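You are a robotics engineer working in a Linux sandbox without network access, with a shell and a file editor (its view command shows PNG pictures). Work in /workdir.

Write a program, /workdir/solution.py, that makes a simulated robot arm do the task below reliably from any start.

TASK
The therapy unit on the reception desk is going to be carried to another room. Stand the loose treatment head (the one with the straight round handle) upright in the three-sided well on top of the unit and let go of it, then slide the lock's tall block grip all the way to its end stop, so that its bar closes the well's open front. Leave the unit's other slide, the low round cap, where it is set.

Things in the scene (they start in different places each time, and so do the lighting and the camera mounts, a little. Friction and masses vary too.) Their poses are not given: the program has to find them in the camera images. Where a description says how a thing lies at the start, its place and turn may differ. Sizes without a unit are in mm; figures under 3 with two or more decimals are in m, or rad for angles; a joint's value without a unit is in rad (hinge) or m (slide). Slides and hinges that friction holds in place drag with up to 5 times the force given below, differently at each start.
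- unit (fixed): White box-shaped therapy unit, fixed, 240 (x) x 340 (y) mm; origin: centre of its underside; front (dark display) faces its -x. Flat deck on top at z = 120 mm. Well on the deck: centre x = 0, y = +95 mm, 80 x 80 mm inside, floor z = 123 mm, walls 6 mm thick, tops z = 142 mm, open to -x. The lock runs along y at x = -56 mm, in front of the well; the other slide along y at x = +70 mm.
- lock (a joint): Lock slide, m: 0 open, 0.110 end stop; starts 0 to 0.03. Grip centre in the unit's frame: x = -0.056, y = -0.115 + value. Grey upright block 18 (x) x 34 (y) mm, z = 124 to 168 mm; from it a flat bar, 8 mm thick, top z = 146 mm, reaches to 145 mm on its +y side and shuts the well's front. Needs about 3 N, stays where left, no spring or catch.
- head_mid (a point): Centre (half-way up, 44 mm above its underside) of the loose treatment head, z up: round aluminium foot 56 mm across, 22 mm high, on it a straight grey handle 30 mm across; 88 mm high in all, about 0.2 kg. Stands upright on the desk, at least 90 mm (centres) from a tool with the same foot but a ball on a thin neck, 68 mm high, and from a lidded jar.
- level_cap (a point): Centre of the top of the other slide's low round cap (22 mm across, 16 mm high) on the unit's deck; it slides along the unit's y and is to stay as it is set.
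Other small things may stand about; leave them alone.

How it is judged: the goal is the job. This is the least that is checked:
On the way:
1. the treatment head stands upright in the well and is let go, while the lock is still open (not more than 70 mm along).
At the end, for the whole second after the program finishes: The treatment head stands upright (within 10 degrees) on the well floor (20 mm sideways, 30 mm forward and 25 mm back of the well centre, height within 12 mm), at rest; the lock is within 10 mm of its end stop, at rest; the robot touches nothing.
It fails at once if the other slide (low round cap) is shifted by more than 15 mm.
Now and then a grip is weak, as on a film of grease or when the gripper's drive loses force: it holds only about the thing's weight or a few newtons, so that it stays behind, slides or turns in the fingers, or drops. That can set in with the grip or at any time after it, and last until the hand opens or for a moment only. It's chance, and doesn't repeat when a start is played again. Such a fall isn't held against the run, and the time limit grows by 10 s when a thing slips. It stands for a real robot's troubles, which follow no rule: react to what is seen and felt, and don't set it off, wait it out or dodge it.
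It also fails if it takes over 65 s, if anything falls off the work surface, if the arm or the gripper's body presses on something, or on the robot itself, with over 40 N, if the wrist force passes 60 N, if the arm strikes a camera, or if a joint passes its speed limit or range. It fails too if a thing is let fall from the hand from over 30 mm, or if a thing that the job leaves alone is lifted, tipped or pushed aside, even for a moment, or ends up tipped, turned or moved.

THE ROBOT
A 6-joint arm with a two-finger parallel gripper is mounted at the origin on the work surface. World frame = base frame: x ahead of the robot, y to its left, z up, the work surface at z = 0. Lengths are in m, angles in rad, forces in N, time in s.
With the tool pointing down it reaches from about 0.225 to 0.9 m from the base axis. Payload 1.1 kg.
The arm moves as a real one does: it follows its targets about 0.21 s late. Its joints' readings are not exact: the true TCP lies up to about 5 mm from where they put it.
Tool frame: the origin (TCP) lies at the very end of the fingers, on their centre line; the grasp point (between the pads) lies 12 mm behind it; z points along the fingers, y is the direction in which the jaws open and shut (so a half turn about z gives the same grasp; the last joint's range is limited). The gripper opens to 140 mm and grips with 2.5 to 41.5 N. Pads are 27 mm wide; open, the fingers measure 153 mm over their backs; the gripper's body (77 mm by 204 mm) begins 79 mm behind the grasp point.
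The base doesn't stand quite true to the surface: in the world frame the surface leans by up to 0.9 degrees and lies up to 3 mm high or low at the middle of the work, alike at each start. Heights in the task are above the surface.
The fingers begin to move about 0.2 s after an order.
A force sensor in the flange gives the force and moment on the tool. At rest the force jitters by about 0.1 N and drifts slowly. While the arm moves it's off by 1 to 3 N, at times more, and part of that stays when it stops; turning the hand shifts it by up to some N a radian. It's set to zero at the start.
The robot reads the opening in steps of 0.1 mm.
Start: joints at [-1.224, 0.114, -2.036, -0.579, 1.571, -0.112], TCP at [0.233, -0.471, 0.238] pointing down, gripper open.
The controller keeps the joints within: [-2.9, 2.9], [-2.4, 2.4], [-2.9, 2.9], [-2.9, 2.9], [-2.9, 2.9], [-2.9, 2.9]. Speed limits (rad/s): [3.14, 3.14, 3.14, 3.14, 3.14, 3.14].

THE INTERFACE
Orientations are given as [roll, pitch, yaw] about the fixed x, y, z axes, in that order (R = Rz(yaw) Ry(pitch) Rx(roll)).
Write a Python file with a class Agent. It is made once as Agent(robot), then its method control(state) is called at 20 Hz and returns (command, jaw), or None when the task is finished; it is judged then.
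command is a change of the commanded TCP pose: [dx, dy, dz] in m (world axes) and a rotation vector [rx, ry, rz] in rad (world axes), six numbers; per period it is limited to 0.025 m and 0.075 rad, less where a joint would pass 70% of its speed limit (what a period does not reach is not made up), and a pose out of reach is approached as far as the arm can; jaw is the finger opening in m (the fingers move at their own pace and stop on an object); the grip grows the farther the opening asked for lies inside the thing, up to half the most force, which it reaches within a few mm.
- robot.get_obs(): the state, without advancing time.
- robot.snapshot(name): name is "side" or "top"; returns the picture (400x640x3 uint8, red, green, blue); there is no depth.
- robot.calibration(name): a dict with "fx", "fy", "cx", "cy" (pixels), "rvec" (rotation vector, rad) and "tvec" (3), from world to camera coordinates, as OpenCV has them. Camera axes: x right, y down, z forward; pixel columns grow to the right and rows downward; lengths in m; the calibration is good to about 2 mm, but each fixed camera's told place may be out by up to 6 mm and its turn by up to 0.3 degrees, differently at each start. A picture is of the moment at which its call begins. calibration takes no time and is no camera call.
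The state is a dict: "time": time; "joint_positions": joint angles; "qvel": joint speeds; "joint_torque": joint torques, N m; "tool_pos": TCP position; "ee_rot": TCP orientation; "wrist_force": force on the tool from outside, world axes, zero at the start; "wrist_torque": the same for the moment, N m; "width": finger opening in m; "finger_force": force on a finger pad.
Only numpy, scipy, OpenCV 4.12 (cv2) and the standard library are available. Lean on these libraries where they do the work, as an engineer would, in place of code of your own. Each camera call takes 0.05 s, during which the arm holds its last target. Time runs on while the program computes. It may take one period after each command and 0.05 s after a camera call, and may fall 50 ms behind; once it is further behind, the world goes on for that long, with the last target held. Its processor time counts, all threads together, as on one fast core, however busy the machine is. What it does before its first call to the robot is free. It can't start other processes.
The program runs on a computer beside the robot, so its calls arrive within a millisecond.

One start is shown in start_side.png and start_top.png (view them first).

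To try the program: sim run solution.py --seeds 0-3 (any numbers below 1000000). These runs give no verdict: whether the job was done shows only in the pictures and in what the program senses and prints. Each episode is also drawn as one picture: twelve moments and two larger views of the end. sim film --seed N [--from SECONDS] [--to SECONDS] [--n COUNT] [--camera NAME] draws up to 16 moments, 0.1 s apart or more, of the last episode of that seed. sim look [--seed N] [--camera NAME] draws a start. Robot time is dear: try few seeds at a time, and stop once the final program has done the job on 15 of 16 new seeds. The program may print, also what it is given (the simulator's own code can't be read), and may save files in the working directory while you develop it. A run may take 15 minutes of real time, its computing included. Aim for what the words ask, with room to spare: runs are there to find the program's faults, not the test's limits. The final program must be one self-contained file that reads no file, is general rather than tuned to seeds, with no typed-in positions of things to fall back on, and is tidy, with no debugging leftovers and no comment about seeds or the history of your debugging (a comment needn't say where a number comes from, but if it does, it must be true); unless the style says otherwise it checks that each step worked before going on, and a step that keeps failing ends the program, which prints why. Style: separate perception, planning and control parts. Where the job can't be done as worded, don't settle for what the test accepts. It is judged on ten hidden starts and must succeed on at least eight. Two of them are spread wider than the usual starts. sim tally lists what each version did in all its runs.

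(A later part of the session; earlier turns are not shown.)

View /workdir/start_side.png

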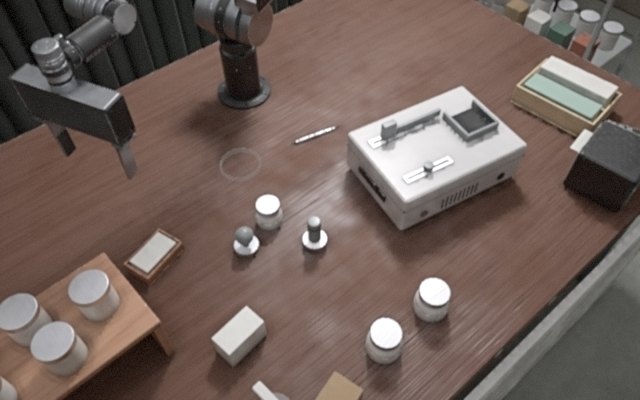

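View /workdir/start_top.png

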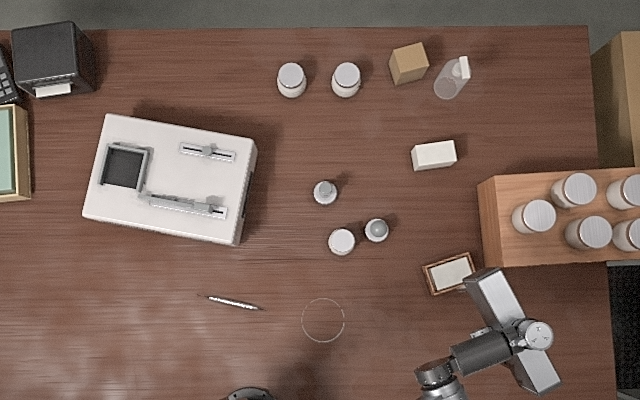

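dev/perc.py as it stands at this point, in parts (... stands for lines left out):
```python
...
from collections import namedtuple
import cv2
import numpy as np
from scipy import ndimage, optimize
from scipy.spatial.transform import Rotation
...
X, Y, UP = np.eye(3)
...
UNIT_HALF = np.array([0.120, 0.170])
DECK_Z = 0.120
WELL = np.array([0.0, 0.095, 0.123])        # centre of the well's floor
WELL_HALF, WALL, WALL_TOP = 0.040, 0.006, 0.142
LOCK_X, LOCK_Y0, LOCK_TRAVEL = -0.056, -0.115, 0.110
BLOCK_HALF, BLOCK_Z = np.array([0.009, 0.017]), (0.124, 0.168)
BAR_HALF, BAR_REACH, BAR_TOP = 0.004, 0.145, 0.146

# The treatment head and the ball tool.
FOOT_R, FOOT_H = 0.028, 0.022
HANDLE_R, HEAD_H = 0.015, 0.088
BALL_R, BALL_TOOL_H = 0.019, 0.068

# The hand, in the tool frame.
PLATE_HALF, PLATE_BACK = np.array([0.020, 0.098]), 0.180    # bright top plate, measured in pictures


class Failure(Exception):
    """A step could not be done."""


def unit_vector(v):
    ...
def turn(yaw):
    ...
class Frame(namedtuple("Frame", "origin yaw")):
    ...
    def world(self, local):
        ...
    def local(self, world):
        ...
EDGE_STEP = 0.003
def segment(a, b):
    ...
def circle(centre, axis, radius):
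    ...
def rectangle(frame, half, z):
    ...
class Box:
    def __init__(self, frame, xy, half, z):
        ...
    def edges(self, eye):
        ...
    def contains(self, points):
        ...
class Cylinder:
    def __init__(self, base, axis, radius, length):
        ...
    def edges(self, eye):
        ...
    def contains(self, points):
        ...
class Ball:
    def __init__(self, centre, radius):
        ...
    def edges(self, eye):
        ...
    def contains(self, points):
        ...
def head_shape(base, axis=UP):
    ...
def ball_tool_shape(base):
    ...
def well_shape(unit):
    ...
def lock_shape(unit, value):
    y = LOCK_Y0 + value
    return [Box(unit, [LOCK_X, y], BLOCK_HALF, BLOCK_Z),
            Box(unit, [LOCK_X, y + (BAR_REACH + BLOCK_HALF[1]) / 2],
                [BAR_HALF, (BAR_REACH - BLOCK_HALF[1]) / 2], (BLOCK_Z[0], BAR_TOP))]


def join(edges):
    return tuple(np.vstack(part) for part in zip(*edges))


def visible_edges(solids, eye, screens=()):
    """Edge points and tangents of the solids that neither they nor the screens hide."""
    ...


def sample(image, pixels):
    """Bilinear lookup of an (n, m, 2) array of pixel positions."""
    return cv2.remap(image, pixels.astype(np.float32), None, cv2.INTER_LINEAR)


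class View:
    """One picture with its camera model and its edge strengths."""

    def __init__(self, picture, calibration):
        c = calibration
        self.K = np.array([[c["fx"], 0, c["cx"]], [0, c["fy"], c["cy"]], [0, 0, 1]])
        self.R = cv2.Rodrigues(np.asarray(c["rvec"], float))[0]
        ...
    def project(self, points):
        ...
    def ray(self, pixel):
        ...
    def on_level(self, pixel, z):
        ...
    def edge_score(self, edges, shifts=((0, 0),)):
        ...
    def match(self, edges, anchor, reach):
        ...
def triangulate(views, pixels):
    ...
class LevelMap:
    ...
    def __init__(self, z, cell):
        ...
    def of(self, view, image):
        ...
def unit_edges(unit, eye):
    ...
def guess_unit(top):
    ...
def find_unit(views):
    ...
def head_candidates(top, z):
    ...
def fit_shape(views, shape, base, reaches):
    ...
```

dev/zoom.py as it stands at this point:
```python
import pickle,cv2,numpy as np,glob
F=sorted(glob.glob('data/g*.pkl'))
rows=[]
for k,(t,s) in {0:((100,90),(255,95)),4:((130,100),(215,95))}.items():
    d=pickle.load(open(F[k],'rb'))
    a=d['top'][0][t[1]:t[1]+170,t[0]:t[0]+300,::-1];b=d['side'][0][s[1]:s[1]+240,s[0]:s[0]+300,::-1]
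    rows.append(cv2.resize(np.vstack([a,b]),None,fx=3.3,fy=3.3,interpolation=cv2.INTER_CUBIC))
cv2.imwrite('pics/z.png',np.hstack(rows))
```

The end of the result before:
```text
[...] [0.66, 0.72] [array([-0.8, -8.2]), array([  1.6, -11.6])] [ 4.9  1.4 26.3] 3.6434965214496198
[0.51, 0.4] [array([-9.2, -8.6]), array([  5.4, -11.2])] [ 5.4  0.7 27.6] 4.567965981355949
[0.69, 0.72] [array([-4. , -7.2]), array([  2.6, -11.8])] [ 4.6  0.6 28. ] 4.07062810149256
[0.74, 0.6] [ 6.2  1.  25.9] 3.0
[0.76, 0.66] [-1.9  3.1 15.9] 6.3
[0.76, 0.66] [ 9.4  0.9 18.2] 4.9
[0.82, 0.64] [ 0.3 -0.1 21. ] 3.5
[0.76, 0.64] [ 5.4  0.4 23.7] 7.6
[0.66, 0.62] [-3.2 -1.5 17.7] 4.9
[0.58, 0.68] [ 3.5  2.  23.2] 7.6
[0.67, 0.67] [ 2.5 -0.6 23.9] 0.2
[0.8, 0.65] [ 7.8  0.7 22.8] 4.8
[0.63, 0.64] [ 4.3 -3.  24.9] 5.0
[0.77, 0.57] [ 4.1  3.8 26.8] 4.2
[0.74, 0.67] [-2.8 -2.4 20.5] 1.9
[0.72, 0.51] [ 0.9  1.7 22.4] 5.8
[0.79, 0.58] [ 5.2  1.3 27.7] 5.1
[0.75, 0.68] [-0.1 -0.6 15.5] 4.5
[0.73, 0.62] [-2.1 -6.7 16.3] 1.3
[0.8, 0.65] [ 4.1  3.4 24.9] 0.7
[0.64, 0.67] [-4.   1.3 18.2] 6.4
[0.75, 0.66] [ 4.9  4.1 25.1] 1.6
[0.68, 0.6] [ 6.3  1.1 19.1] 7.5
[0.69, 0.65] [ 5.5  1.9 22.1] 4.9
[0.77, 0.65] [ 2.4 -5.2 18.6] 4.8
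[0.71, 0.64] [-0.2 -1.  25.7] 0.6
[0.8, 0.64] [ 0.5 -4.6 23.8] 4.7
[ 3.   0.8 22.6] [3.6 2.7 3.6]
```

```bash
cd /workdir; python3 - <<'E'
s=open('dev/perc.py').read()
head=s[:s.index('class View:')]
head=head.replace('''PLATE_HALF, PLATE_BACK = np.array([0.020, 0.098]), 0.180    # bright top plate, measured in pictures
''','''PLATE_HALF, PLATE_BACK = np.array([0.021, 0.098]), 0.194    # bright top plate, measured in pictures
BODY_HALF, BODY_BACK = np.array([0.0385, 0.102]), 0.091
FINGER_HALF = np.array([0.0135, 0.00325])
''')
head=head.replace('''def join(edges):''','''def hand_shape(hand, width):
    """Body and fingers of the hand pointing down; `hand` is the level frame at the TCP."""
    fingers = [Box(hand, [0, side * (width / 2 + FINGER_HALF[1])], FINGER_HALF, (0, BODY_BACK)) for side in (-1, 1)]
    return [*fingers, Box(hand, [0, 0], [PLATE_HALF[0], BODY_HALF[1]], (BODY_BACK, PLATE_BACK))]


def join(edges):''')
rest='''class Camera:
    """Pinhole model of a fixed camera."""

    def __init__(self, c):
        self.K = np.array([[c["fx"], 0, c["cx"]], [0, c["fy"], c["cy"]], [0, 0, 1]])
        self.R = cv2.Rodrigues(np.asarray(c["rvec"], float))[0]
        self.eye = -self.R.T @ np.ravel(c["tvec"])

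    def project(self, points):
        p = (points - self.eye) @ (self.K @ self.R).T
        return p[..., :2] / p[..., 2:]

    def across(self, pixel):
        """The matrix that keeps a vector's part across the pixel's ray."""
        ray = unit_vector(self.R.T @ np.linalg.solve(self.K, [*pixel, 1]))
        return np.eye(3) - np.outer(ray, ray)

    def align(self, point, pixel):
        """Shift the model so that a known point falls on the pixel where it was seen."""
        self.eye = self.eye + self.across(pixel) @ (point - self.eye)


def triangulate(cameras, pixels):
    """The point nearest to the pixels' rays, and how far the rays miss each other."""
    rays = [(camera.across(pixel), camera.eye) for camera, pixel in zip(cameras, pixels)]
    point = np.linalg.solve(sum(across for across, _ in rays), sum(across @ eye for across, eye in rays))
    return point, sum(np.linalg.norm(across @ (point - eye)) for across, eye in rays)


class View:
    """One picture, prepared for fitting edges to it."""

    def __init__(self, picture, camera):
        self.camera = camera
        rgb = cv2.GaussianBlur(picture.astype(np.float32), (0, 0), 0.7)
        red, green, blue = cv2.split(cv2.log(rgb + 25))
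        self.light = (red + green + blue) / 3
        self.redness = red - (green + blue) / 2
        self.gradients = cv2.merge([cv2.Scharr(channel, cv2.CV_32F, dx, 1 - dx, scale=1 / 32)
                                    for channel in (self.light, 2 * self.redness) for dx in (1, 0)])

    def edge_score(self, edges, shifts=((0, 0),)):
        """How well the edges match the picture (0 to 1), for each shift in pixels."""
        points, tangents = edges
        if len(points) < 8:
            return np.zeros(len(shifts))
        pixels = self.camera.project(points)
        tx, ty = unit_vector(self.camera.project(points + 1e-4 * tangents) - pixels).T.astype(np.float32)
        g = sample(self.gradients, pixels + np.asarray(shifts)[:, None])
        across = np.hypot(g[..., 0] * ty - g[..., 1] * tx, g[..., 2] * ty - g[..., 3] * tx)
        along = np.hypot(g[..., 0] * tx + g[..., 1] * ty, g[..., 2] * tx + g[..., 3] * ty)
        return (across ** 2 / (across ** 2 + 4 * along ** 2 + 1e-4) * across / (across + 0.06)).mean(1)

    def match(self, edges, anchor, reach):
        """Slide the edges up to `reach` pixels; return the best score and the anchor's pixel there."""
        best = np.zeros(2)
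        for steps in (np.arange(-reach, reach + 1), np.linspace(-0.8, 0.8, 9)):
            shifts = best + np.stack(np.meshgrid(steps, steps), -1).reshape(-1, 2)
            scores = self.edge_score(edges, shifts)
            best = shifts[scores.argmax()]
        return scores.max(), self.camera.project(anchor) + best

    def plan(self, image, z, cell):
        """A grid on a level plane in front of the arm's base, and the image's values on it."""
        x, y = np.meshgrid(np.arange(0.1, 0.95, cell), np.arange(-0.7, 0.7, cell), indexing="ij")
        grid = np.dstack([x, y, np.full_like(x, z)])
        return grid, sample(image, self.camera.project(grid))


# Where a shape's anchor lies, its pixels and scores in the top and side view, and the rays' miss.
Sighting = namedtuple("Sighting", "point pixels scores miss")


def sight(views, edges_from, anchor, reaches):
    """Fit the edges that `edges_from(eye)` gives in each view, and triangulate the anchor."""
    scores, pixels = zip(*[view.match(edges_from(view.camera.eye), anchor, reach)
                           for view, reach in zip(views, reaches)])
    point, miss = triangulate([view.camera for view in views], pixels)
    return Sighting(point, pixels, np.array(scores), miss)


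def guess_unit(top):
    """Rough frame of the unit: the best fit of a white deck with a dark well, at any turn."""
    cell, half = 0.006, 36
    grid, plan = top.plan(np.exp(top.light), DECK_Z, cell)
    steps = np.arange(-half, half + 1) * cell
    patch = np.dstack(np.meshgrid(steps, steps, indexing="ij"))
    fits = []
    for yaw in np.radians(np.arange(-180, 180, 4)):
        p = patch @ turn(yaw)[:2, :2]
        template = (np.abs(p) < UNIT_HALF).all(-1) & ~(np.abs(p - WELL[:2]) < WELL_HALF + WALL).all(-1)
        scores = cv2.matchTemplate(plan, template.astype(np.float32), cv2.TM_CCOEFF)
        _, score, _, (column, row) = cv2.minMaxLoc(scores)
        fits.append((score / template.std(), Frame(grid[row + half, column + half] * [1, 1, 0], yaw)))
    return max(fits, key=lambda fit: fit[0])[1]


def sight_well(views, unit):
    """Fit the well's edges and the deck's rounded rim about a supposed frame of the unit."""
    rim = rectangle(unit, UNIT_HALF - 0.002, DECK_Z - 0.001)
    return sight(views, lambda eye: join([visible_edges(well_shape(unit), eye), *rim]), unit.world(WELL), (5, 12))


def head_candidates(top, z):
    """Places on a level surface where the top view shows a round thing as wide as the foot."""
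    cell = 0.002
    steps = np.arange(-20, 21) * cell
    radius = np.hypot(*np.meshgrid(steps, steps))
    disc, ring = radius < FOOT_R, (radius > FOOT_R + 0.002) & (radius < FOOT_R + 0.011)
    grid, plan = top.plan(0.2 * top.light - top.redness, z + FOOT_H, cell)
    contrast = cv2.filter2D(plan, -1, disc / disc.sum() - ring / ring.sum())
    peaks = (contrast == ndimage.maximum_filter(contrast, 21)) & (contrast > 0.04)
    return grid[peaks][np.argsort(-contrast[peaks])] - FOOT_H * UP


class Vision:
    """Finds the things in the two fixed cameras and keeps the cameras aligned with the arm."""

    NAMES = ("top", "side")

    def __init__(self, robot):
        self.robot = robot
        self.cameras = [Camera(robot.calibration(name)) for name in self.NAMES]
        self.views = self.well_pixels = self.unit_yaw = None

    def look(self):
        pictures = [self.robot.snapshot(name) for name in self.NAMES]
        self.views = [View(picture, camera) for picture, camera in zip(pictures, self.cameras)]

    def locate(self, pixels):
        return triangulate(self.cameras, pixels)[0]

    @property
    def unit(self):
        return Frame(self.locate(self.well_pixels) - turn(self.unit_yaw) @ WELL, self.unit_yaw)

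    def align_to_hand(self, hand):
        """Remove the local error between each camera and the arm's readings, using the hand's top plate."""
        points, tangents = join(rectangle(hand, PLATE_HALF, PLATE_BACK))
        clear_of_wrist = np.abs(hand.local(points)[:, 1]) > 0.04
        centre = hand.world(PLATE_BACK * UP)
        plate = sight(self.views, lambda eye: (points[clear_of_wrist], tangents[clear_of_wrist]), centre, (11, 11))
        if plate.scores.min() < 0.4 or plate.miss > 0.02:
            return False
        for camera, pixel in zip(self.cameras, plate.pixels):
            camera.align(centre, pixel)
        return True

    def find_unit(self):
        guess = guess_unit(self.views[0])
        fits = {yaw: sight_well(self.views, Frame(guess.origin, yaw))
                for yaw in guess.yaw + np.radians(np.arange(-4, 4.1, 0.5))}
        yaw, well = max(fits.items(), key=lambda fit: fit[1].scores.sum())
        if well.scores.min() < 0.35 or well.miss > 0.025:
            return False
        self.well_pixels, self.unit_yaw = well.pixels, yaw
        return True

    def sight_head(self, base, reaches, screens=()):
        return sight(self.views, lambda eye: visible_edges(head_shape(base), eye, screens), base, reaches)

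    def find_head(self):
        """The head standing on the desk, or None."""
        side, found = self.views[1], []
        for base in head_candidates(self.views[0], self.unit.origin[2])[:25]:
            head = self.sight_head(base, (4, 10))
            ball_score, _ = side.match(visible_edges(ball_tool_shape(base), side.camera.eye), base, 10)
            if head.scores.min() > 0.35 and head.scores.mean() > 0.45 and head.scores[1] > ball_score:
                found.append(head)
        return max(found, key=lambda head: head.scores.sum(), default=None)

    def head_in_well(self):
        """The head's base in the unit's frame, if it stands in the well."""
        unit = self.unit
        head = self.sight_head(unit.world(WELL), (9, 9), well_shape(unit)[1:])
        return head

    def held_head(self, hand, depth):
        """Sighting of the head in the hand, its base supposed `depth` below the TCP."""
        return self.sight_head(hand.origin - depth * UP, (6, 8), hand_shape(hand, 2 * HANDLE_R))

    def lock_value(self):
        """How far along the lock is, from the edges that cross its travel."""
        unit, values = self.unit, np.arange(-0.01, LOCK_TRAVEL + 0.011, 0.001)
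        travel, scores = turn(unit.yaw) @ Y, 0
        for view, pixel in zip(self.views, self.well_pixels):
            points, tangents = visible_edges(lock_shape(unit, LOCK_TRAVEL / 2), view.camera.eye)
            keep = (np.abs(tangents @ travel) < 0.5) | (unit.local(points)[:, 2] > BAR_TOP + 0.002)
            shift = [pixel - view.camera.project(unit.world(WELL))]
            scores += np.ravel([view.edge_score((points[keep] + (value - LOCK_TRAVEL / 2) * travel, tangents[keep]), shift)
                                for value in values])
        self.lock_scores = scores
        return values[scores.argmax()]


# -------------------------------------------------------------------- planning

GRASP_DEPTH = 0.038         # height of the TCP above the held head's underside
GRASP_OPENING = 0.058
TRAVEL_Z = 0.235            # the empty hand passes over everything, the stowed head included
CARRY_Z = 0.162             # the carried head's underside, above the unit's base
STOW_POINT = WELL - 0.005 * X       # between the back wall and the bar
PUSH_Z = 0.142


def carry_yaw(unit):
    """Jaws along the unit's x: the body lies alongside the unit, and both cameras see under it."""
    return unit.yaw - np.pi / 2


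def carry_route(unit, base):
    """Places for the head's base on its way to the well, down the free lane between the two slides."""
    start = unit.local(base)
    lane = [[0, y, CARRY_Z] for y in (-UNIT_HALF[1] - 0.02,) if start[1] < y]
    return unit.world([[*start[:2], CARRY_Z], *lane, [*STOW_POINT[:2], CARRY_Z]])


def push_point(unit, value, z=PUSH_Z):
    """The TCP at which the back of the shut fingers touches the block when the lock is at `value`."""
    return unit.world([LOCK_X, LOCK_Y0 + value - BLOCK_HALF[1] - 2 * FINGER_HALF[1], z])


def viewing_point(unit):
    """A place beside the unit from which the arm hides neither the well nor the lock."""
    return unit.world([LOCK_X - 0.04, -UNIT_HALF[1] - 0.13, TRAVEL_Z])


# --------------------------------------------------------------------- control

PERIOD = 0.05


def pointing_down(yaw):
    return Rotation.from_euler("xyz", [np.pi, 0, yaw])


class Arm:
    """Motions as generators that yield one (command, jaw) per period."""

    def __init__(self, state):
        self.state, self.jaw = state, state["width"]
        self.target, self.target_rotation = self.position, self.rotation

    @property
    def position(self):
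        return np.array(self.state["tool_pos"])

    @property
    def rotation(self):
        return Rotation.from_euler("xyz", self.state["ee_rot"])

    @property
    def hand(self):
        return Frame(self.position, self.state["ee_rot"][2])

    @property
    def force(self):
        return np.array(self.state["wrist_force"])

    def step(self, position, rotation):
        command = np.r_[position - self.target, (rotation * self.target_rotation.inv()).as_rotvec()]
        self.target, self.target_rotation = position, rotation
        yield command, self.jaw

    def wait(self, seconds, stop=None):
        """Hold still; False if `stop` came true first."""
        for _ in range(round(seconds / PERIOD)):
            if stop and stop():
                return False
            yield np.zeros(6), self.jaw
        return True

    def halt(self):
        """Take the target back to the lagging arm."""
        yield from self.step(self.target + np.clip(self.position - self.target, -0.014, 0.014), self.target_rotation)

    def move(self, goal, rotation=None, speed=0.25, stop=None, settle=0.35):
        """A smooth straight move at a mean speed; False if `stop` cut it short."""
        start, start_rotation = self.target, self.target_rotation
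        swing = np.zeros(3) if rotation is None else (rotation * start_rotation.inv()).as_rotvec()
        distance = np.linalg.norm(goal - start)
        seconds = max(distance / speed, np.linalg.norm(swing) / 0.8, 2.2 * np.sqrt(distance), 0.2)
        for u in np.linspace(0, 1, round(seconds / PERIOD) + 1)[1:]:
            if stop and stop():
                yield from self.halt()
                return False
            s = u * u * (3 - 2 * u)
            yield from self.step(start + s * (goal - start), Rotation.from_rotvec(s * swing) * start_rotation)
        return (yield from self.wait(settle, stop))

    def creep(self, goal, speed, stop):
        """A straight move at a steady speed; False if `stop` cut it short."""
        steps = max(1, round(np.linalg.norm(goal - self.target) / speed / PERIOD))
        for position in np.linspace(self.target, goal, steps + 1)[1:]:
            if stop():
                yield from self.halt()
                return False
            yield from self.step(position, self.target_rotation)
        return (yield from self.wait(0.3, stop))

    def travel(self, goal, rotation):
        """Up to the travelling height, across, and to the goal."""
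        if self.target[2] < TRAVEL_Z - 0.02:
            yield from self.move(np.r_[self.target[:2], TRAVEL_Z], settle=0.1)
        yield from self.move(np.r_[goal[:2], TRAVEL_Z], rotation, settle=0)
        yield from self.move(goal)

    def set_jaw(self, opening):
        """Order an opening and wait for the fingers to stop."""
        self.jaw = opening
        yield from self.wait(0.35)
        for _ in range(20):
            before = self.state["width"]
            yield from self.wait(0.1)
            if abs(self.state["width"] - before) < 0.0003:
                return

    def pressing(self, direction, limit):
        """A test that the hand presses along `direction` with `limit` more than it does now."""
        tare = self.force
        return lambda: (tare - self.force) @ direction > limit


# ------------------------------------------------------------------------ task

class Agent:
    def __init__(self, robot):
        self.robot = robot
        self.vision = Vision(robot)
        self.arm = Arm(robot.get_obs())
        self.steps = self.run()

    def control(self, state):
        self.arm.state = state
        try:
            return next(self.steps, None)
        except Failure as reason:
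            print(f"Stopped: {reason}")
            return None

    def run(self):
        arm, vision = self.arm, self.vision
        vision.look()
        vision.find_unit()
        print('lock', vision.lock_value())
        head = vision.find_head()
        arm.jaw = GRASP_OPENING
        down = pointing_down(carry_yaw(vision.unit))
        yield from arm.travel(head.point + 0.14 * UP, down)
        vision.look()
        print('align', vision.align_to_hand(arm.hand))
        base = vision.locate(head.pixels)
        print('head', head, base, vision.unit)
        yield from arm.move(base + 0.11 * UP)
        yield from arm.move(base + GRASP_DEPTH * UP, speed=0.06, stop=arm.pressing(-UP, 6))
        yield from arm.set_jaw(0.015)
        for p in [base + 0.025 * UP, *carry_route(vision.unit, base)]:
            yield from arm.move(p + GRASP_DEPTH * UP, speed=0.2)
            vision.look()
            held = vision.held_head(arm.hand, GRASP_DEPTH)
            print('held', arm.hand.local(held.point) * 1e3, held.scores, held.miss)
        goal = arm.target + vision.unit.world(STOW_POINT) - held.point
        yield from arm.move(np.r_[goal[:2], arm.target[2]])
        yield from arm.move(goal + 0.01 * UP, speed=0.04)
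        yield from arm.creep(goal - 0.01 * UP, 0.012, arm.pressing(-UP, 5))
        print('touch', (arm.position - goal) * 1e3)
        yield from arm.set_jaw(GRASP_OPENING)
        down = pointing_down(vision.unit.yaw)
        yield from arm.move(arm.target + 0.08 * UP)
        yield from arm.travel(viewing_point(vision.unit), down)
        arm.jaw = 0
        vision.look()
        print('align', vision.align_to_hand(arm.hand))
        head = vision.head_in_well()
        value = vision.lock_value()
        unit = vision.unit
        print('well', unit.local(head.point) * 1e3, head.scores, head.miss, value, unit)
        yield from arm.travel(push_point(unit, value - 0.02, 0.18), down)
        yield from arm.move(push_point(unit, value - 0.02), speed=0.06)
        ahead = turn(unit.yaw) @ Y
        yield from arm.creep(push_point(unit, 0.098), 0.04, arm.pressing(ahead, 30))
        yield from arm.creep(push_point(unit, 0.12), 0.008, arm.pressing(ahead, 10))
        print('stop', unit.local(arm.position) - unit.local(push_point(unit, 0)))
        yield from arm.move(arm.target - 0.015 * ahead)
        yield from arm.travel(viewing_point(unit), down)
        vision.look()
        head = vision.head_in_well()
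        print('end', unit.local(head.point) * 1e3, head.scores, head.miss, vision.lock_value())
'''
open('solution.py','w').write(head+rest)
E
cat > dev/logrun.py <<'E'
import sys,os,pickle,numpy as np
exec(open('/workdir/solution.py').read())
np.set_printoptions(precision=4,suppress=True,linewidth=200)
Base=Agent
class Spy:
    def __init__(s,r): s.r=r; s.pics=[]
    def get_obs(s): return s.r.get_obs()
    def calibration(s,n): return s.r.calibration(n)
    def snapshot(s,n):
        st=s.r.get_obs(); p=s.r.snapshot(n); s.pics.append((n,p,st)); return p
class Agent(Base):
    def __init__(s,r):
        s.spy=Spy(r); s.log=[]; Base.__init__(s,s.spy)
    def control(s,st):
        out=Base.control(s,st)
        s.log.append((st,s.arm.target.copy(),s.arm.jaw))
        if out is None or st['time']>64.5 and not hasattr(s,'saved'):
            s.saved=1
            os.makedirs('/workdir/logs',exist_ok=True); k=len(os.listdir('/workdir/logs'))
            pickle.dump(dict(log=s.log,pics=s.spy.pics,cal={n:s.spy.calibration(n) for n in('top','side')}),open('/workdir/logs/%03d.pkl'%k,'wb')); print('log',k)
        return out
E
cat > dev/plot.py <<'E'
import pickle,sys,numpy as np
np.set_printoptions(precision=1,suppress=True,linewidth=200)
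d=pickle.load(open('logs/%03d.pkl'%int(sys.argv[1]),'rb'));a,b,n=map(float,sys.argv[2:5])
for st,t,j in [l for l in d['log'] if a<=l[0]['time']<=b][::int(n)]:
    print('%.2f'%st['time'],st['tool_pos']*1e3,(t-st['tool_pos'])*1e3,'F',st['wrist_force'],'w %.1f j %.0f ff %.1f'%(st['width']*1e3,j*1e3,st['finger_force']))
E
cat > dev/pics.py <<'E'
import pickle,sys,numpy as np,cv2
exec(open('solution.py').read())
rows=[]
for k in sys.argv[1:]:
  d=pickle.load(open('logs/%03d.pkl'%int(k),'rb'))
  for n in('top','side'):
    c=Camera(d['cal'][n]);r=[cv2.resize(cv2.getRectSubPix(p[:,:,::-1].copy(),(110,110),tuple(c.project(st['tool_pos']))),None,fx=2.5,fy=2.5,interpolation=cv2.INTER_CUBIC) for m,p,st in d['pics'][2:] if m==n][:7]
    rows.append(np.hstack(r+[r[0]*0]*(7-len(r))))
cv2.imwrite('pics/z.png',np.vstack(rows))
E
sim run dev/logrun.py --seeds 0-1; python3 dev/plot.py 0 3 40 3; python3 dev/pics.py 0 1
```

View /workdir/pics/z.png

```text
seed 0: ran (30.67 s, 1.02 s of it while the program computed)
  peaks (forces smoothed over 0.04 s; joint_speed as a share of its limit): {'wrist_N': 28.31, 'joint_speed': 0.56}
  printed:
    lock 0.029999999999999964
    align True
    head Sighting(point=array([ 0.4669, -0.2281,  0.0104]), pixels=(array([348.6639, 223.5469]), array([278.3862, 238.0232])), scores=array([0.6494, 0.5645], dtype=float32), miss=np.float64(0.003744170897300444)) [ 0.4625 -0.2292  0.0025] Frame(origin=array([0.5819, 0.1085, 0.0032]), yaw=np.float64(-0.2007128639793479))
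    held [  3.8459  11.4509 -22.6867] [0.4938 0.529 ] 0.0018675037196851114
    held [ -6.0874  -9.2366 -51.1608] [0.3422 0.5066] 0.001996556721934663
    held [ -1.7811   1.1959 -37.6141] [0.6791 0.5065] 0.000320903436141931
    held [ -1.8854   0.0035 -36.1585] [0.6237 0.5319] 0.0013199350587487304
    touch [ 0.5654 -0.4291  3.0914]
    align True
    well [ -5.5216  97.8855 123.0686] [0.5692 0.5174] 0.0027397106453138343 0.029999999999999964 Frame(origin=array([0.5823, 0.1067, 0.0048]), yaw=np.float64(-0.2007128639793479))
    stop [0.0004 0.1087 0.0007]
    end [ -5.3121  96.9995 124.3402] [0.6008 0.517 ] 0.0024682724511675257 0.1099999999999999
    log 0
seed 1: ran (31.84 s, 1.09 s of it while the program computed)
  peaks (forces smoothed over 0.04 s; joint_speed as a share of its limit): {'wrist_N': 20.63, 'joint_speed': 0.56}
  printed:
    lock 0.0019999999999999896
    align True
    head Sighting(point=array([ 0.5319, -0.305 , -0.0085]), pixels=(array([384.1907, 194.8323]), array([265.2515, 286.141 ])), scores=array([0.6646, 0.5918], dtype=float32), miss=np.float64(0.007514262708365119)) [ 0.5319 -0.3124  0.0058] Frame(origin=array([0.5711, 0.1828, 0.0019]), yaw=np.float64(0.17453292519943295))
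    held [ -4.4151   5.5617 -34.8303] [0.3122 0.5669] 0.012803944496116909
    held [ -1.6114   7.8718 -28.6427] [0.3003 0.5929] 0.011644115907890752
    held [ -2.5068   0.0041 -39.2148] [0.619  0.4242] 0.0026738785423686714
    held [ -4.19    -1.5528 -42.3496] [0.5595 0.3607] 0.0034228376873998464
    touch [ 0.8537 -0.3758  1.1694]
    align True
    well [ -6.2024  96.2326 123.3882] [0.5774 0.4373] 0.00013877444787643205 0.003999999999999988 Frame(origin=array([0.5733, 0.1851, 0.0012]), yaw=np.float64(0.17453292519943295))
    stop [-0.0001  0.1049  0.0006]
    end [ -5.875   96.581  122.6291] [0.5744 0.4834] 0.0004437996346936157 0.1089999999999999
    log 1
seed 0 drawn, picture: /workdir/pics/film_27_0.png
seed 1 drawn, picture: /workdir/pics/film_27_1.png
2 run
3.02 [ 467.4 -229.7  188.2] [ -0.5   1.6 -36.4] F [ 4.9 -3.6  0.9] w 58.0 j 58 ff 0.0
3.17 [ 466.8 -229.3  165. ] [  0.1   1.2 -14.6] F [ 4.5 -2.8 -0.8] w 58.0 j 58 ff 0.0
3.33 [ 466.7 -229.1  154.5] [ 0.2  1.  -4.1] F [ 4.9 -3.  -0.4] w 58.0 j 58 ff 0.0
3.48 [ 467.3 -229.2  152.8] [-0.6  1.  -3.6] F [ 4.3 -2.5  0.3] w 58.0 j 58 ff 0.0
3.73 [ 467.4 -229.   151.3] [ -2.4   0.5 -16.7] F [ 4.1 -2.7  0.1] w 58.0 j 58 ff 0.0
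3.88 [ 467.1 -228.8  143.7] [ -4.1  -0.2 -26.4] F [ 5.1 -2.5  0.6] w 58.0 j 58 ff 0.0
4.03 [ 464.9 -228.6  127.9] [ -2.4  -0.6 -15.4] F [ 4.7 -1.8  0. ] w 58.0 j 58 ff 0.0
4.17 [ 462.9 -228.8  116.6] [-0.5 -0.3 -4.1] F [ 4.8 -2.7 -0.3] w 58.0 j 58 ff 0.0
4.33 [ 463.  -229.6  114.2] [-0.5  0.4 -1.8] F [ 4.8 -2.6 -0.5] w 58.0 j 58 ff 0.0
4.47 [ 463.  -229.9  113.9] [-0.6  0.7 -4.5] F [ 4.9 -2.4 -0.4] w 58.0 j 58 ff 0.0
4.62 [ 463.1 -230.   112.3] [ -0.6   0.9 -11.1] F [ 4.6 -3.   0.2] w 58.0 j 58 ff 0.0
4.78 [ 463.  -230.   106.8] [ -0.5   0.9 -17.1] F [ 4.5 -3.3  0.3] w 58.0 j 58 ff 0.0
4.92 [ 462.9 -230.    97.2] [ -0.4   0.8 -20.7] F [ 5.  -2.3  0.3] w 58.0 j 58 ff 0.0
5.08 [ 462.8 -229.9   85.1] [ -0.3   0.7 -21.9] F [ 4.8 -3.4 -0.2] w 58.0 j 58 ff 0.0
5.22 [ 462.7 -229.9   72.1] [ -0.3   0.7 -20.4] F [ 5.4 -3.2  0.4] w 58.0 j 58 ff 0.0
5.38 [ 462.7 -229.9   59.8] [ -0.2   0.7 -16.3] F [ 4.6 -2.3  0.3] w 58.0 j 58 ff 0.0
5.53 [ 462.6 -229.8   49.9] [-0.2  0.7 -9.4] F [ 4.8 -3.2  0.3] w 58.0 j 58 ff 0.0
5.67 [ 462.6 -229.8   43.8] [-0.1  0.7 -3.4] F [ 5.2 -2.8  0.1] w 58.0 j 58 ff 0.0
5.83 [ 462.8 -229.9   42.1] [-0.3  0.8 -1.6] F [ 4.8 -2.7 -0.1] w 58.0 j 58 ff 0.0
5.97 [ 462.9 -230.    41.7] [-0.4  0.8 -1.3] F [ 4.9 -2.7  0.2] w 58.0 j 15 ff 0.0
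6.12 [ 462.8 -230.    41.5] [-0.3  0.8 -1. ] F [ 4.9 -2.5 -0.1] w 58.0 j 15 ff 0.0
6.28 [ 462.8 -229.9   41.3] [-0.3  0.8 -0.9] F [ 4.5 -1.7  1.3] w 34.4 j 15 ff 1.0
6.42 [ 462.7 -229.9   41.3] [-0.2  0.8 -0.8] F [ 5.  -2.3  0.1] w 29.5 j 15 ff 20.7
6.58 [ 462.7 -229.9   41.3] [-0.2  0.8  9. ] F [ 5.  -2.3  0.2] w 29.5 j 15 ff 20.7
6.72 [ 461.3 -229.1   43.8] [ 1.2 -0.1 20.3] F [ 5.3 -2.6 -3.2] w 29.5 j 15 ff 20.7
6.88 [ 461.7 -229.3   55.9] [0.7 0.1 9.6] F [ 4.8 -2.4 -1.9] w 29.5 j 15 ff 20.7
7.03 [ 463.  -230.1   64.3] [-0.5  0.9  1.2] F [ 4.8 -3.1 -2.9] w 29.5 j 15 ff 20.7
7.17 [ 462.5 -229.8   65.4] [-0.   0.6  1.6] F [ 4.5 -2.3 -2.8] w 29.5 j 15 ff 20.7
7.42 [ 462.3 -229.6   66.3] [ 0.1  0.5 20.7] F [ 4.7 -2.6 -3.6] w 29.5 j 15 ff 20.7
7.58 [ 461.9 -229.4   76.1] [ 0.6  0.2 45.4] F [ 5.1 -2.3 -4.4] w 29.5 j 15 ff 20.7
7.72 [ 462.5 -229.8  101.4] [-0.   0.6 58.2] F [ 4.2 -2.  -4.2] w 29.5 j 15 ff 20.7
7.88 [ 463.3 -230.3  136.1] [-0.8  1.1 54.3] F [ 4.9 -1.9 -2.2] w 29.5 j 15 ff 20.7
8.03 [ 463.8 -230.6  170.7] [-1.3  1.4 32.5] F [ 4.7 -2.4 -3. ] w 29.5 j 15 ff 20.7
8.18 [ 463.8 -230.6  194.3] [-1.3  1.5  8.8] F [ 4.3 -2.3 -1.7] w 29.5 j 15 ff 20.7
8.32 [ 463.  -230.1  201.5] [-0.5  0.9  1.6] F [ 4.6 -3.5 -1.8] w 29.5 j 15 ff 20.7
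8.57 [ 462.5 -229.7  202.8] [2.8 5.8 0.4] F [ 4.8 -2.8 -2.7] w 29.5 j 15 ff 20.7
8.72 [ 463.5 -228.2  203.4] [14.3 27.6 -0.2] F [ 4.8 -3.6 -2.3] w 29.5 j 15 ff 20.7
8.88 [ 471.3 -214.5  204.4] [25.2 48.5 -1.2] F [ 3.9 -3.6 -3.5] w 29.5 j 15 ff 20.7
9.03 [ 486.2 -187.7  204.8] [30.4 59.1 -1.6] F [ 4.2 -3.9 -1.8] w 29.5 j 15 ff 20.7
9.18 [ 504.8 -153.7  204.8] [28.9 56.9 -1.6] F [ 4.7 -3.1 -2.2] w 29.5 j 15 ff 20.7
9.32 [ 523.1 -119.6  204.7] [20.2 40.5 -1.6] F [ 5.5 -2.3 -2.6] w 29.5 j 15 ff 20.7
9.47 [536.6 -93.7 204.6] [ 7.5 16.  -1.4] F [ 5.6 -2.8 -2.1] w 29.5 j 15 ff 20.7
9.62 [542.2 -82.4 204.2] [ 1.8  4.7 -1. ] F [ 5.5 -2.5 -2.1] w 29.5 j 15 ff 20.7
9.78 [543.6 -79.7 204.1] [ 0.6  3.  -0.9] F [ 4.6 -3.4 -2.4] w 29.5 j 15 ff 20.7
10.03 [544.2 -78.4 204. ] [ 2.5 15.3 -0.8] F [ 4.3 -3.3 -2.8] w 29.5 j 15 ff 20.7
10.18 [545.6 -71.3 203.9] [ 6.  34.7 -0.8] F [ 4.7 -3.5 -2.6] w 29.5 j 15 ff 20.7
10.32 [549.3 -52.4 204. ] [ 9.  51.7 -0.8] F [ 5.  -3.5 -2.3] w 29.5 j 15 ff 20.7
10.47 [555.1 -22.9 204. ] [10.9 63.7 -0.8] F [ 5.2 -3.1 -2.1] w 29.5 j 15 ff 20.7
10.62 [562.2  14.1 204. ] [11.8 70.  -0.9] F [ 5.5 -4.  -2.1] w 29.5 j 15 ff 20.7
10.78 [569.9  55.4 204. ] [11.7 70.2 -0.9] F [ 3.7 -4.  -1.7] w 29.5 j 15 ff 20.7
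10.93 [577.7  97.4 204. ] [10.7 64.1 -0.8] F [ 4.9 -4.  -3.1] w 29.5 j 15 ff 20.7
11.07 [584.7 136.4 203.9] [ 8.6 51.7 -0.7] F [ 4.5 -2.5 -3.6] w 29.5 j 15 ff 20.7
11.22 [590.3 168.7 203.7] [ 5.5 32.9 -0.6] F [ 4.9 -2.2 -2.3] w 29.5 j 15 ff 20.7
11.38 [594.  190.1 203.6] [ 2.  12.5 -0.5] F [ 4.8 -2.8 -2.3] w 29.5 j 15 ff 20.7
11.53 [595.5 198.6 203.7] [ 0.4  4.  -0.6] F [ 4.7 -2.6 -2.7] w 29.5 j 15 ff 20.7
11.68 [596.  200.6 204. ] [-0.2  2.1 -0.8] F [ 4.6 -3.2 -2.3] w 29.5 j 15 ff 20.7
11.93 [596.2 201.4 204. ] [-0.7  1.4 -0.8] F [ 5.1 -3.  -2.4] w 29.5 j 15 ff 20.7
12.07 [596.1 201.8 204. ] [-0.6  1.  -0.8] F [ 5.1 -2.9 -2.6] w 29.5 j 15 ff 20.7
12.22 [596. 202. 204.] [-0.5  0.8 -0.8] F [ 4.9 -2.8 -2.6] w 29.5 j 15 ff 20.7
12.38 [596.  202.1 204. ] [-0.5  0.7 -2.2] F [ 4.9 -2.7 -2.7] w 29.5 j 15 ff 20.7
12.53 [596.  202.1 203.9] [-0.5  0.7 -8. ] F [ 4.8 -2.7 -2.5] w 29.5 j 15 ff 20.7
12.68 [596.  202.1 200.4] [ -0.6   0.6 -13.1] F [ 4.7 -2.9 -2.3] w 29.5 j 15 ff 20.7
12.82 [595.8 202.1 193.1] [ -0.3   0.7 -14.2] F [ 5.1 -2.8 -2. ] w 29.5 j 15 ff 20.7
12.97 [595.7 202.  184.7] [ -0.2   0.7 -11.8] F [ 5.4 -3.2 -1.9] w 29.5 j 15 ff 20.7
13.12 [595.6 202.  177.5] [-0.1  0.7 -6. ] F [ 4.5 -2.7 -1.8] w 29.5 j 15 ff 20.7
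13.28 [595.6 202.  173.6] [-0.1  0.7 -2.1] F [ 4.5 -3.1 -2.9] w 29.5 j 15 ff 20.7
13.43 [595.8 202.1 172.8] [-0.3  0.7 -1.3] F [ 4.2 -2.8 -2. ] w 29.5 j 15 ff 20.7
13.57 [595.8 202.1 172.6] [-0.4  0.7 -2.9] F [ 4.2 -2.9 -2.2] w 29.5 j 15 ff 20.7
13.72 [595.8 202.1 171.5] [-0.3  0.7 -3.7] F [ 4.3 -2.9 -2.3] w 29.5 j 15 ff 20.7
13.88 [595.7 202.1 169.7] [-0.3  0.7 -3.7] F [ 4.4 -2.3 -1.8] w 29.5 j 15 ff 20.7
14.03 [595.7 202.1 167.9] [-0.2  0.7 -3.7] F [ 4.4 -2.5 -2.1] w 29.5 j 15 ff 20.7
14.18 [595.7 202.1 166.1] [-0.2  0.7 -3.7] F [ 4.5 -2.3 -1.9] w 29.5 j 15 ff 20.7
14.32 [595.9 202.3 164.6] [0. 0. 0.] F [ 0.7 -2.5  3.8] w 29.5 j 15 ff 20.7
14.47 [596.1 202.3 164.6] [-0.2 -0.1  0. ] F [-0.8 -4.2  6. ] w 29.5 j 58 ff 20.8
14.62 [596.  202.3 164.5] [-0.1  0.   0.1] F [ 4.4 -3.1 -0.3] w 34.3 j 58 ff 0.0
14.78 [595.8 202.2 164.5] [0.1 0.1 0.1] F [ 4.8 -2.7 -0.1] w 55.9 j 58 ff 0.0
14.93 [595.9 202.2 164.7] [ 0.   0.1 -0.1] F [ 4.9 -2.9 -0.3] w 57.9 j 58 ff 0.0
15.07 [596.  202.  165.1] [-0.1  0.3  5.4] F [ 4.6 -2.8  0.1] w 58.0 j 58 ff 0.0
15.22 [595.6 201.6 167.2] [ 0.2  0.7 27.5] F [ 4.8 -2.6 -0.6] w 58.0 j 58 ff 0.0
15.38 [595.8 201.5 181.8] [ 0.1  0.8 42.1] F [ 5.1 -3.6 -0.8] w 58.0 j 58 ff 0.0
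15.53 [596.6 201.7 207.3] [-0.7  0.6 35.7] F [ 4.7 -3.1 -1. ] w 58.0 j 58 ff 0.0
15.68 [597.2 201.8 231.7] [-1.3  0.5 12.9] F [ 5.6 -2.7  0.1] w 58.0 j 58 ff 0.0
15.82 [596.8 201.7 242.5] [-0.9  0.6  2.1] F [ 4.5 -2.6 -0.3] w 58.0 j 58 ff 0.0
15.97 [596.  201.5 243.8] [-0.5  0.   0.8] F [ 4.5 -1.9 -0.5] w 58.0 j 58 ff 0.0
16.12 [595.9 201.2 244.5] [-5.  -9.8 -0.2] F [ 4.7 -2.1 -0.9] w 58.0 j 58 ff 0.0
16.27 [593.8 196.1 245.2] [-12.2 -25.2  -1.4] F [ 5.2 -2.1 -0.4] w 58.0 j 58 ff 0.0
16.43 [587.4 181.8 244.9] [-18.9 -39.8  -1.8] F [ 3.8 -2.3 -0.1] w 58.0 j 58 ff 0.0
16.57 [577.  158.6 244.4] [-24.7 -51.9  -2.3] F [ 3.4 -1.3 -0.3] w 58.0 j 58 ff 0.0
16.73 [563.3 127.6 243.9] [-29.  -60.6  -2.8] F [ 3.   0.8 -0.3] w 58.0 j 58 ff 0.0
16.88 [547.   91.  243.1] [-31.9 -66.   -3.1] F [ 2.3 -0.3  0.3] w 58.0 j 58 ff 0.0
17.02 [529.   50.7 242.2] [-33.1 -68.   -3.3] F [-0.2  0.9  1.4] w 58.0 j 58 ff 0.0
17.18 [510.1   8.9 241.2] [-32.7 -66.8  -3.4] F [-1.7  0.9  0.5] w 58.0 j 58 ff 0.0
17.32 [491.2 -32.6 240.1] [-30.7 -62.3  -3.2] F [-3.6  0.6 -0.4] w 58.0 j 58 ff 0.0
17.48 [473.3 -71.5 239. ] [-27.  -54.7  -3. ] F [-3.5  1.  -1.6] w 58.0 j 58 ff 0.0
17.62 [ 457.3 -106.   238.1] [-21.7 -43.7  -2.6] F [-5.6  0.7 -1.4] w 58.0 j 58 ff 0.0
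17.77 [ 444.2 -134.1  237.3] [-14.9 -29.5  -2.2] F [-7.  -0.8 -0.7] w 58.0 j 58 ff 0.0
17.93 [ 434.8 -153.8  236.7] [ -6.8 -12.5  -1.2] F [-7.2 -1.2  0.2] w 58.0 j 58 ff 0.0
18.07 [ 430.1 -163.6  236.6] [-2.1 -2.7  1.6] F [-7.5 -1.1 -0.2] w 58.0 j 58 ff 0.0
18.23 [ 428.5 -166.   237.4] [-0.4 -0.3  0.7] F [-8.  -2.4 -0.6] w 58.0 j 58 ff 0.0
18.38 [ 428.1 -166.5  238.2] [-0.1  0.1 -0.1] F [-7.6 -2.1 -0.2] w 58.0 j 58 ff 0.0
18.62 [ 428.3 -166.9  238.7] [ 2.3  5.9 -0.7] F [-7.6 -2.1 -0.5] w 58.0 j 0 ff 0.0
18.77 [ 429.1 -165.3  239. ] [12.8 28.8 -1.4] F [-7.8 -2.6 -0.2] w 58.0 j 0 ff 0.0
18.93 [ 435.9 -150.8  239.1] [22.9 50.5 -2.3] F [-7.5 -2.8 -0.2] w 34.4 j 0 ff 0.0
19.07 [ 449.1 -123.   238.4] [27.9 61.7 -2.3] F [-8.9 -2.9 -1. ] w 4.6 j 0 ff 0.0
19.23 [466.1 -87.5 237.8] [26.4 59.5 -2.4] F [-8.6 -1.9  0.6] w 0.4 j 0 ff 0.0
19.38 [482.6 -52.  237. ] [18.6 42.6 -2. ] F [-8.  -2.  -1.3] w 0.4 j 0 ff 0.0
19.52 [494.6 -25.1 236.2] [ 7.2 17.  -6.4] F [-7.6 -2.  -0.2] w 0.4 j 0 ff 0.0
19.68 [500.4 -13.1 234.1] [  1.4   5.1 -24.2] F [-8.4 -1.6 -0.3] w 0.4 j 0 ff 0.0
19.82 [502.8 -10.4 222.8] [ -1.    2.3 -32.7] F [-8.1 -2.3 -0.2] w 0.4 j 0 ff 0.0
19.98 [502.5  -9.6 203.4] [ -0.7   1.6 -18.7] F [-7.6 -2.6  0. ] w 0.4 j 0 ff 0.0
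20.12 [501.9  -9.3 190.3] [-0.1  1.3 -5.5] F [-7.8 -2.1 -0.1] w 0.4 j 0 ff 0.0
20.27 [502.3  -9.1 187.1] [-0.5  1.  -2.4] F [-7.7 -2.4 -0.3] w 0.4 j 0 ff 0.0
20.43 [502.4  -8.9 186.4] [-0.6  0.9 -6.8] F [-7.5 -2.5 -0.2] w 0.4 j 0 ff 0.0
20.57 [502.5  -8.8 183.9] [ -0.7   0.8 -15.9] F [-7.4 -2.   0.4] w 0.4 j 0 ff 0.0
20.73 [502.4  -8.8 175.5] [ -0.6   0.7 -20.1] F [-7.8 -1.7 -0.2] w 0.4 j 0 ff 0.0
20.88 [502.1  -8.7 163.5] [ -0.2   0.7 -16.1] F [-7.6 -2.2 -0.1] w 0.4 j 0 ff 0.0
21.02 [501.8  -8.7 153.2] [ 0.   0.7 -6.4] F [-7.9 -1.6 -0. ] w 0.4 j 0 ff 0.0
21.18 [501.9  -8.7 148.9] [-0.1  0.7 -2.1] F [-7.9 -2.   0.3] w 0.4 j 0 ff 0.0
21.32 [502.2  -8.7 148.2] [ 0.   2.7 -1.4] F [-7.8 -1.7  0.3] w 0.4 j 0 ff 0.0
21.48 [502.3  -8.  147.9] [ 1.1  7.9 -1.1] F [-8.  -1.8  0.3] w 0.4 j 0 ff 0.0
21.62 [502.2  -4.  147.1] [ 2.4  9.7 -0.3] F [-7.6 -2.3 -0.5] w 0.4 j 0 ff 0.0
21.77 [503.9   1.4 147.3] [ 1.9 10.2 -0.5] F [-7.4 -1.6 -0.2] w 0.4 j 0 ff 0.0
21.93 [505.4   7.1 147.6] [ 1.6 10.3 -0.8] F [-7.6 -1.9  0.7] w 0.4 j 0 ff 0.0
22.07 [506.1  10.5 147.5] [ 2.1 12.8 -0.7] F [-13.2 -10.7   4.5] w 0.4 j 0 ff 4.7
22.23 [507.1  15.5 147.5] [ 2.3 13.7 -0.7] F [-13.4 -10.2   4. ] w 0.4 j 0 ff 4.7
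22.38 [508.3  21.3 147.5] [ 2.3 13.8 -0.7] F [-13.6  -9.5   4.8] w 0.4 j 0 ff 4.7
22.52 [509.4  27.2 147.5] [ 2.3 13.8 -0.7] F [-13.7 -10.2   4.8] w 0.4 j 0 ff 4.7
22.68 [510.6  33.1 147.5] [ 2.3 13.7 -0.7] F [-14.3 -10.9   4.8] w 0.4 j 0 ff 4.8
22.82 [511.8  39.  147.5] [ 2.3 13.7 -0.7] F [-14.1  -9.2   5.3] w 0.4 j 0 ff 4.8
22.98 [513.   44.9 147.5] [ 2.3 13.7 -0.7] F [-14.9 -10.6   5.7] w 0.4 j 0 ff 4.8
23.12 [514.2  50.8 147.5] [ 2.3 13.7 -0.7] F [-15.  -10.2   6.4] w 0.4 j 0 ff 4.8
23.27 [515.4  56.7 147.5] [ 2.3 13.6 -0.7] F [-15.2 -10.    5.8] w 0.4 j 0 ff 4.8
23.43 [516.6  62.6 147.5] [ 2.3 13.6 -0.7] F [-15.  -10.    6.6] w 0.4 j 0 ff 4.8
23.57 [517.8  68.5 147.5] [ 1.5  9.7 -0.7] F [-14.7 -10.5   6.4] w 0.4 j 0 ff 4.8
23.73 [518.7  72.8 147.5] [ 0.7  5.4 -0.7] F [-15.5 -10.3   6.9] w 0.4 j 0 ff 4.7
23.88 [518.9  74.1 147.5] [ 0.6  4.9 -0.7] F [-15.1 -10.2   6.9] w 0.4 j 0 ff 4.7
24.02 [519.1  74.8 147.5] [ 0.7  5.4 -0.8] F [-15.1  -9.9   6. ] w 0.4 j 0 ff 4.7
24.18 [519.3  75.7 147.5] [ 0.7  5.6 -0.8] F [-15.  -10.1   6.4] w 0.4 j 0 ff 4.7
24.32 [519.5  76.9 147.5] [ 0.7  5.6 -0.8] F [-14.9 -10.5   7. ] w 0.4 j 0 ff 4.7
24.48 [519.7  78.1 147.5] [ 0.7  5.6 -0.8] F [-15.5 -10.4   6.8] w 0.4 j 0 ff 4.7
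24.62 [520.   79.2 147.5] [ 0.7  5.6 -0.7] F [-15.1  -9.8   7. ] w 0.4 j 0 ff 4.7
24.77 [520.2  80.4 147.5] [ 0.7  5.6 -0.8] F [-15.9  -9.6   6.9] w 0.4 j 0 ff 4.7
24.93 [520.4  81.6 147.5] [ 0.7  5.6 -0.8] F [-15.8  -9.7   6.8] w 0.4 j 0 ff 4.7
25.07 [520.7  82.8 147.5] [ 0.7  5.6 -0.8] F [-15.4 -10.1   6.6] w 0.4 j 0 ff 4.7
25.23 [520.9  84.  147.5] [ 0.7  5.6 -0.8] F [-15.4 -10.1   6.5] w 0.4 j 0 ff 4.7
25.38 [521.2  85.1 147.5] [ 0.7  5.6 -0.8] F [-15.4 -10.    6.9] w 0.4 j 0 ff 4.7
25.52 [521.4  86.3 147.5] [ 0.8  5.6 -0.7] F [-15.4 -10.    7. ] w 0.4 j 0 ff 4.7
25.68 [521.6  87.5 147.6] [ 0.7  5.6 -0.8] F [-15.5 -10.    7.3] w 0.4 j 0 ff 4.7
25.82 [521.9  88.6 147.5] [ 0.8  5.7 -0.8] F [-16.7 -11.7   8.4] w 0.4 j 0 ff 5.7
25.98 [521.9  88.6 147.5] [ 1.   6.9 -0.8] F [-19.4 -14.6  11.2] w 0.4 j 0 ff 7.5
26.12 [521.9  88.6 147.5] [ 1.2  8.  -0.7] F [-21.6 -17.5  13.5] w 0.4 j 0 ff 9.2
26.27 [521.9  88.6 147.5] [-0.3 -1.5  0. ] F [-24.4 -20.3  15.6] w 0.4 j 0 ff 10.9
26.43 [521.8  88.5 147.5] [ -2.6 -13.1  -0. ] F [-13.6  -7.4   4.3] w 0.4 j 0 ff 2.9
26.57 [521.4  82.9 147.9] [-2.4 -9.  -0.3] F [-7.6 -2.1 -0.1] w 0.4 j 0 ff 0.0
26.73 [519.8  76.4 148. ] [-0.9 -2.5 -0.5] F [-7.9 -2.2 -0.2] w 0.4 j 0 ff 0.0
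26.88 [519.4  74.2 148.2] [-0.5 -0.3  0.8] F [-7.8 -2.1 -0.2] w 0.4 j 0 ff 0.0
27.02 [519.3  73.6 148.9] [-0.4  0.3 18.4] F [-7.2 -1.9 -0.3] w 0.4 j 0 ff 0.0
27.18 [517.9  73.3 157. ] [ 1.1  0.6 39.3] F [-8.  -1.9 -0.9] w 0.4 j 0 ff 0.0
27.32 [518.9  73.2 179.4] [ 0.1  0.6 43.7] F [-7.1 -1.  -1.1] w 0.4 j 0 ff 0.0
27.48 [519.6  73.3 206.5] [-0.7  0.6 28.5] F [-8.4 -1.1  0.2] w 0.4 j 0 ff 0.0
27.62 [520.   73.3 227. ] [-1.6 -0.8  8. ] F [-8.1 -2.   0.3] w 0.4 j 0 ff 0.0
27.77 [519.   72.5 233.3] [ -8.  -19.7   1.7] F [-7.9 -1.6 -0.4] w 0.4 j 0 ff 0.0
27.93 [515.8  62.3 235.2] [-18.5 -46.3  -0.2] F [-7.5 -1.6 -0.5] w 0.4 j 0 ff 0.0
28.07 [505.7  35.7 235.3] [-25.8 -66.4  -0.3] F [-7.6 -1.1  0.8] w 0.4 j 0 ff 0.0
28.23 [491.3  -3.8 235.5] [-29.8 -76.   -0.5] F [-8.1 -1.1 -0.1] w 0.4 j 0 ff 0.0
28.38 [474.4 -50.  235.8] [-29.4 -73.9  -0.8] F [-6.8 -1.1 -0. ] w 0.4 j 0 ff 0.0
28.52 [457.2 -96.  235.8] [-24.2 -59.9  -0.8] F [-8.4 -2.7 -0.5] w 0.4 j 0 ff 0.0
28.68 [ 442.4 -134.3  235.8] [-14.  -33.8  -0.8] F [-7.9 -2.6  0.4] w 0.4 j 0 ff 0.0
28.82 [ 432.8 -158.1  235.7] [ -4.4 -10.    3.3] F [-8.6 -3.2 -0.8] w 0.4 j 0 ff 0.0
28.98 [ 429.2 -165.8  236.8] [-0.8 -2.3  3. ] F [-7.4 -1.5 -0.3] w 0.4 j 0 ff 0.0
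29.12 [ 428.8 -167.6  239.3] [-0.4 -0.5  0.5] F [-7.4 -2.   0. ] w 0.4 j 0 ff 0.0
29.27 [ 428.8 -168.2  240.1] [-0.3  0.  -0.3] F [-7.6 -2.1 -0.5] w 0.4 j 0 ff 0.0
```

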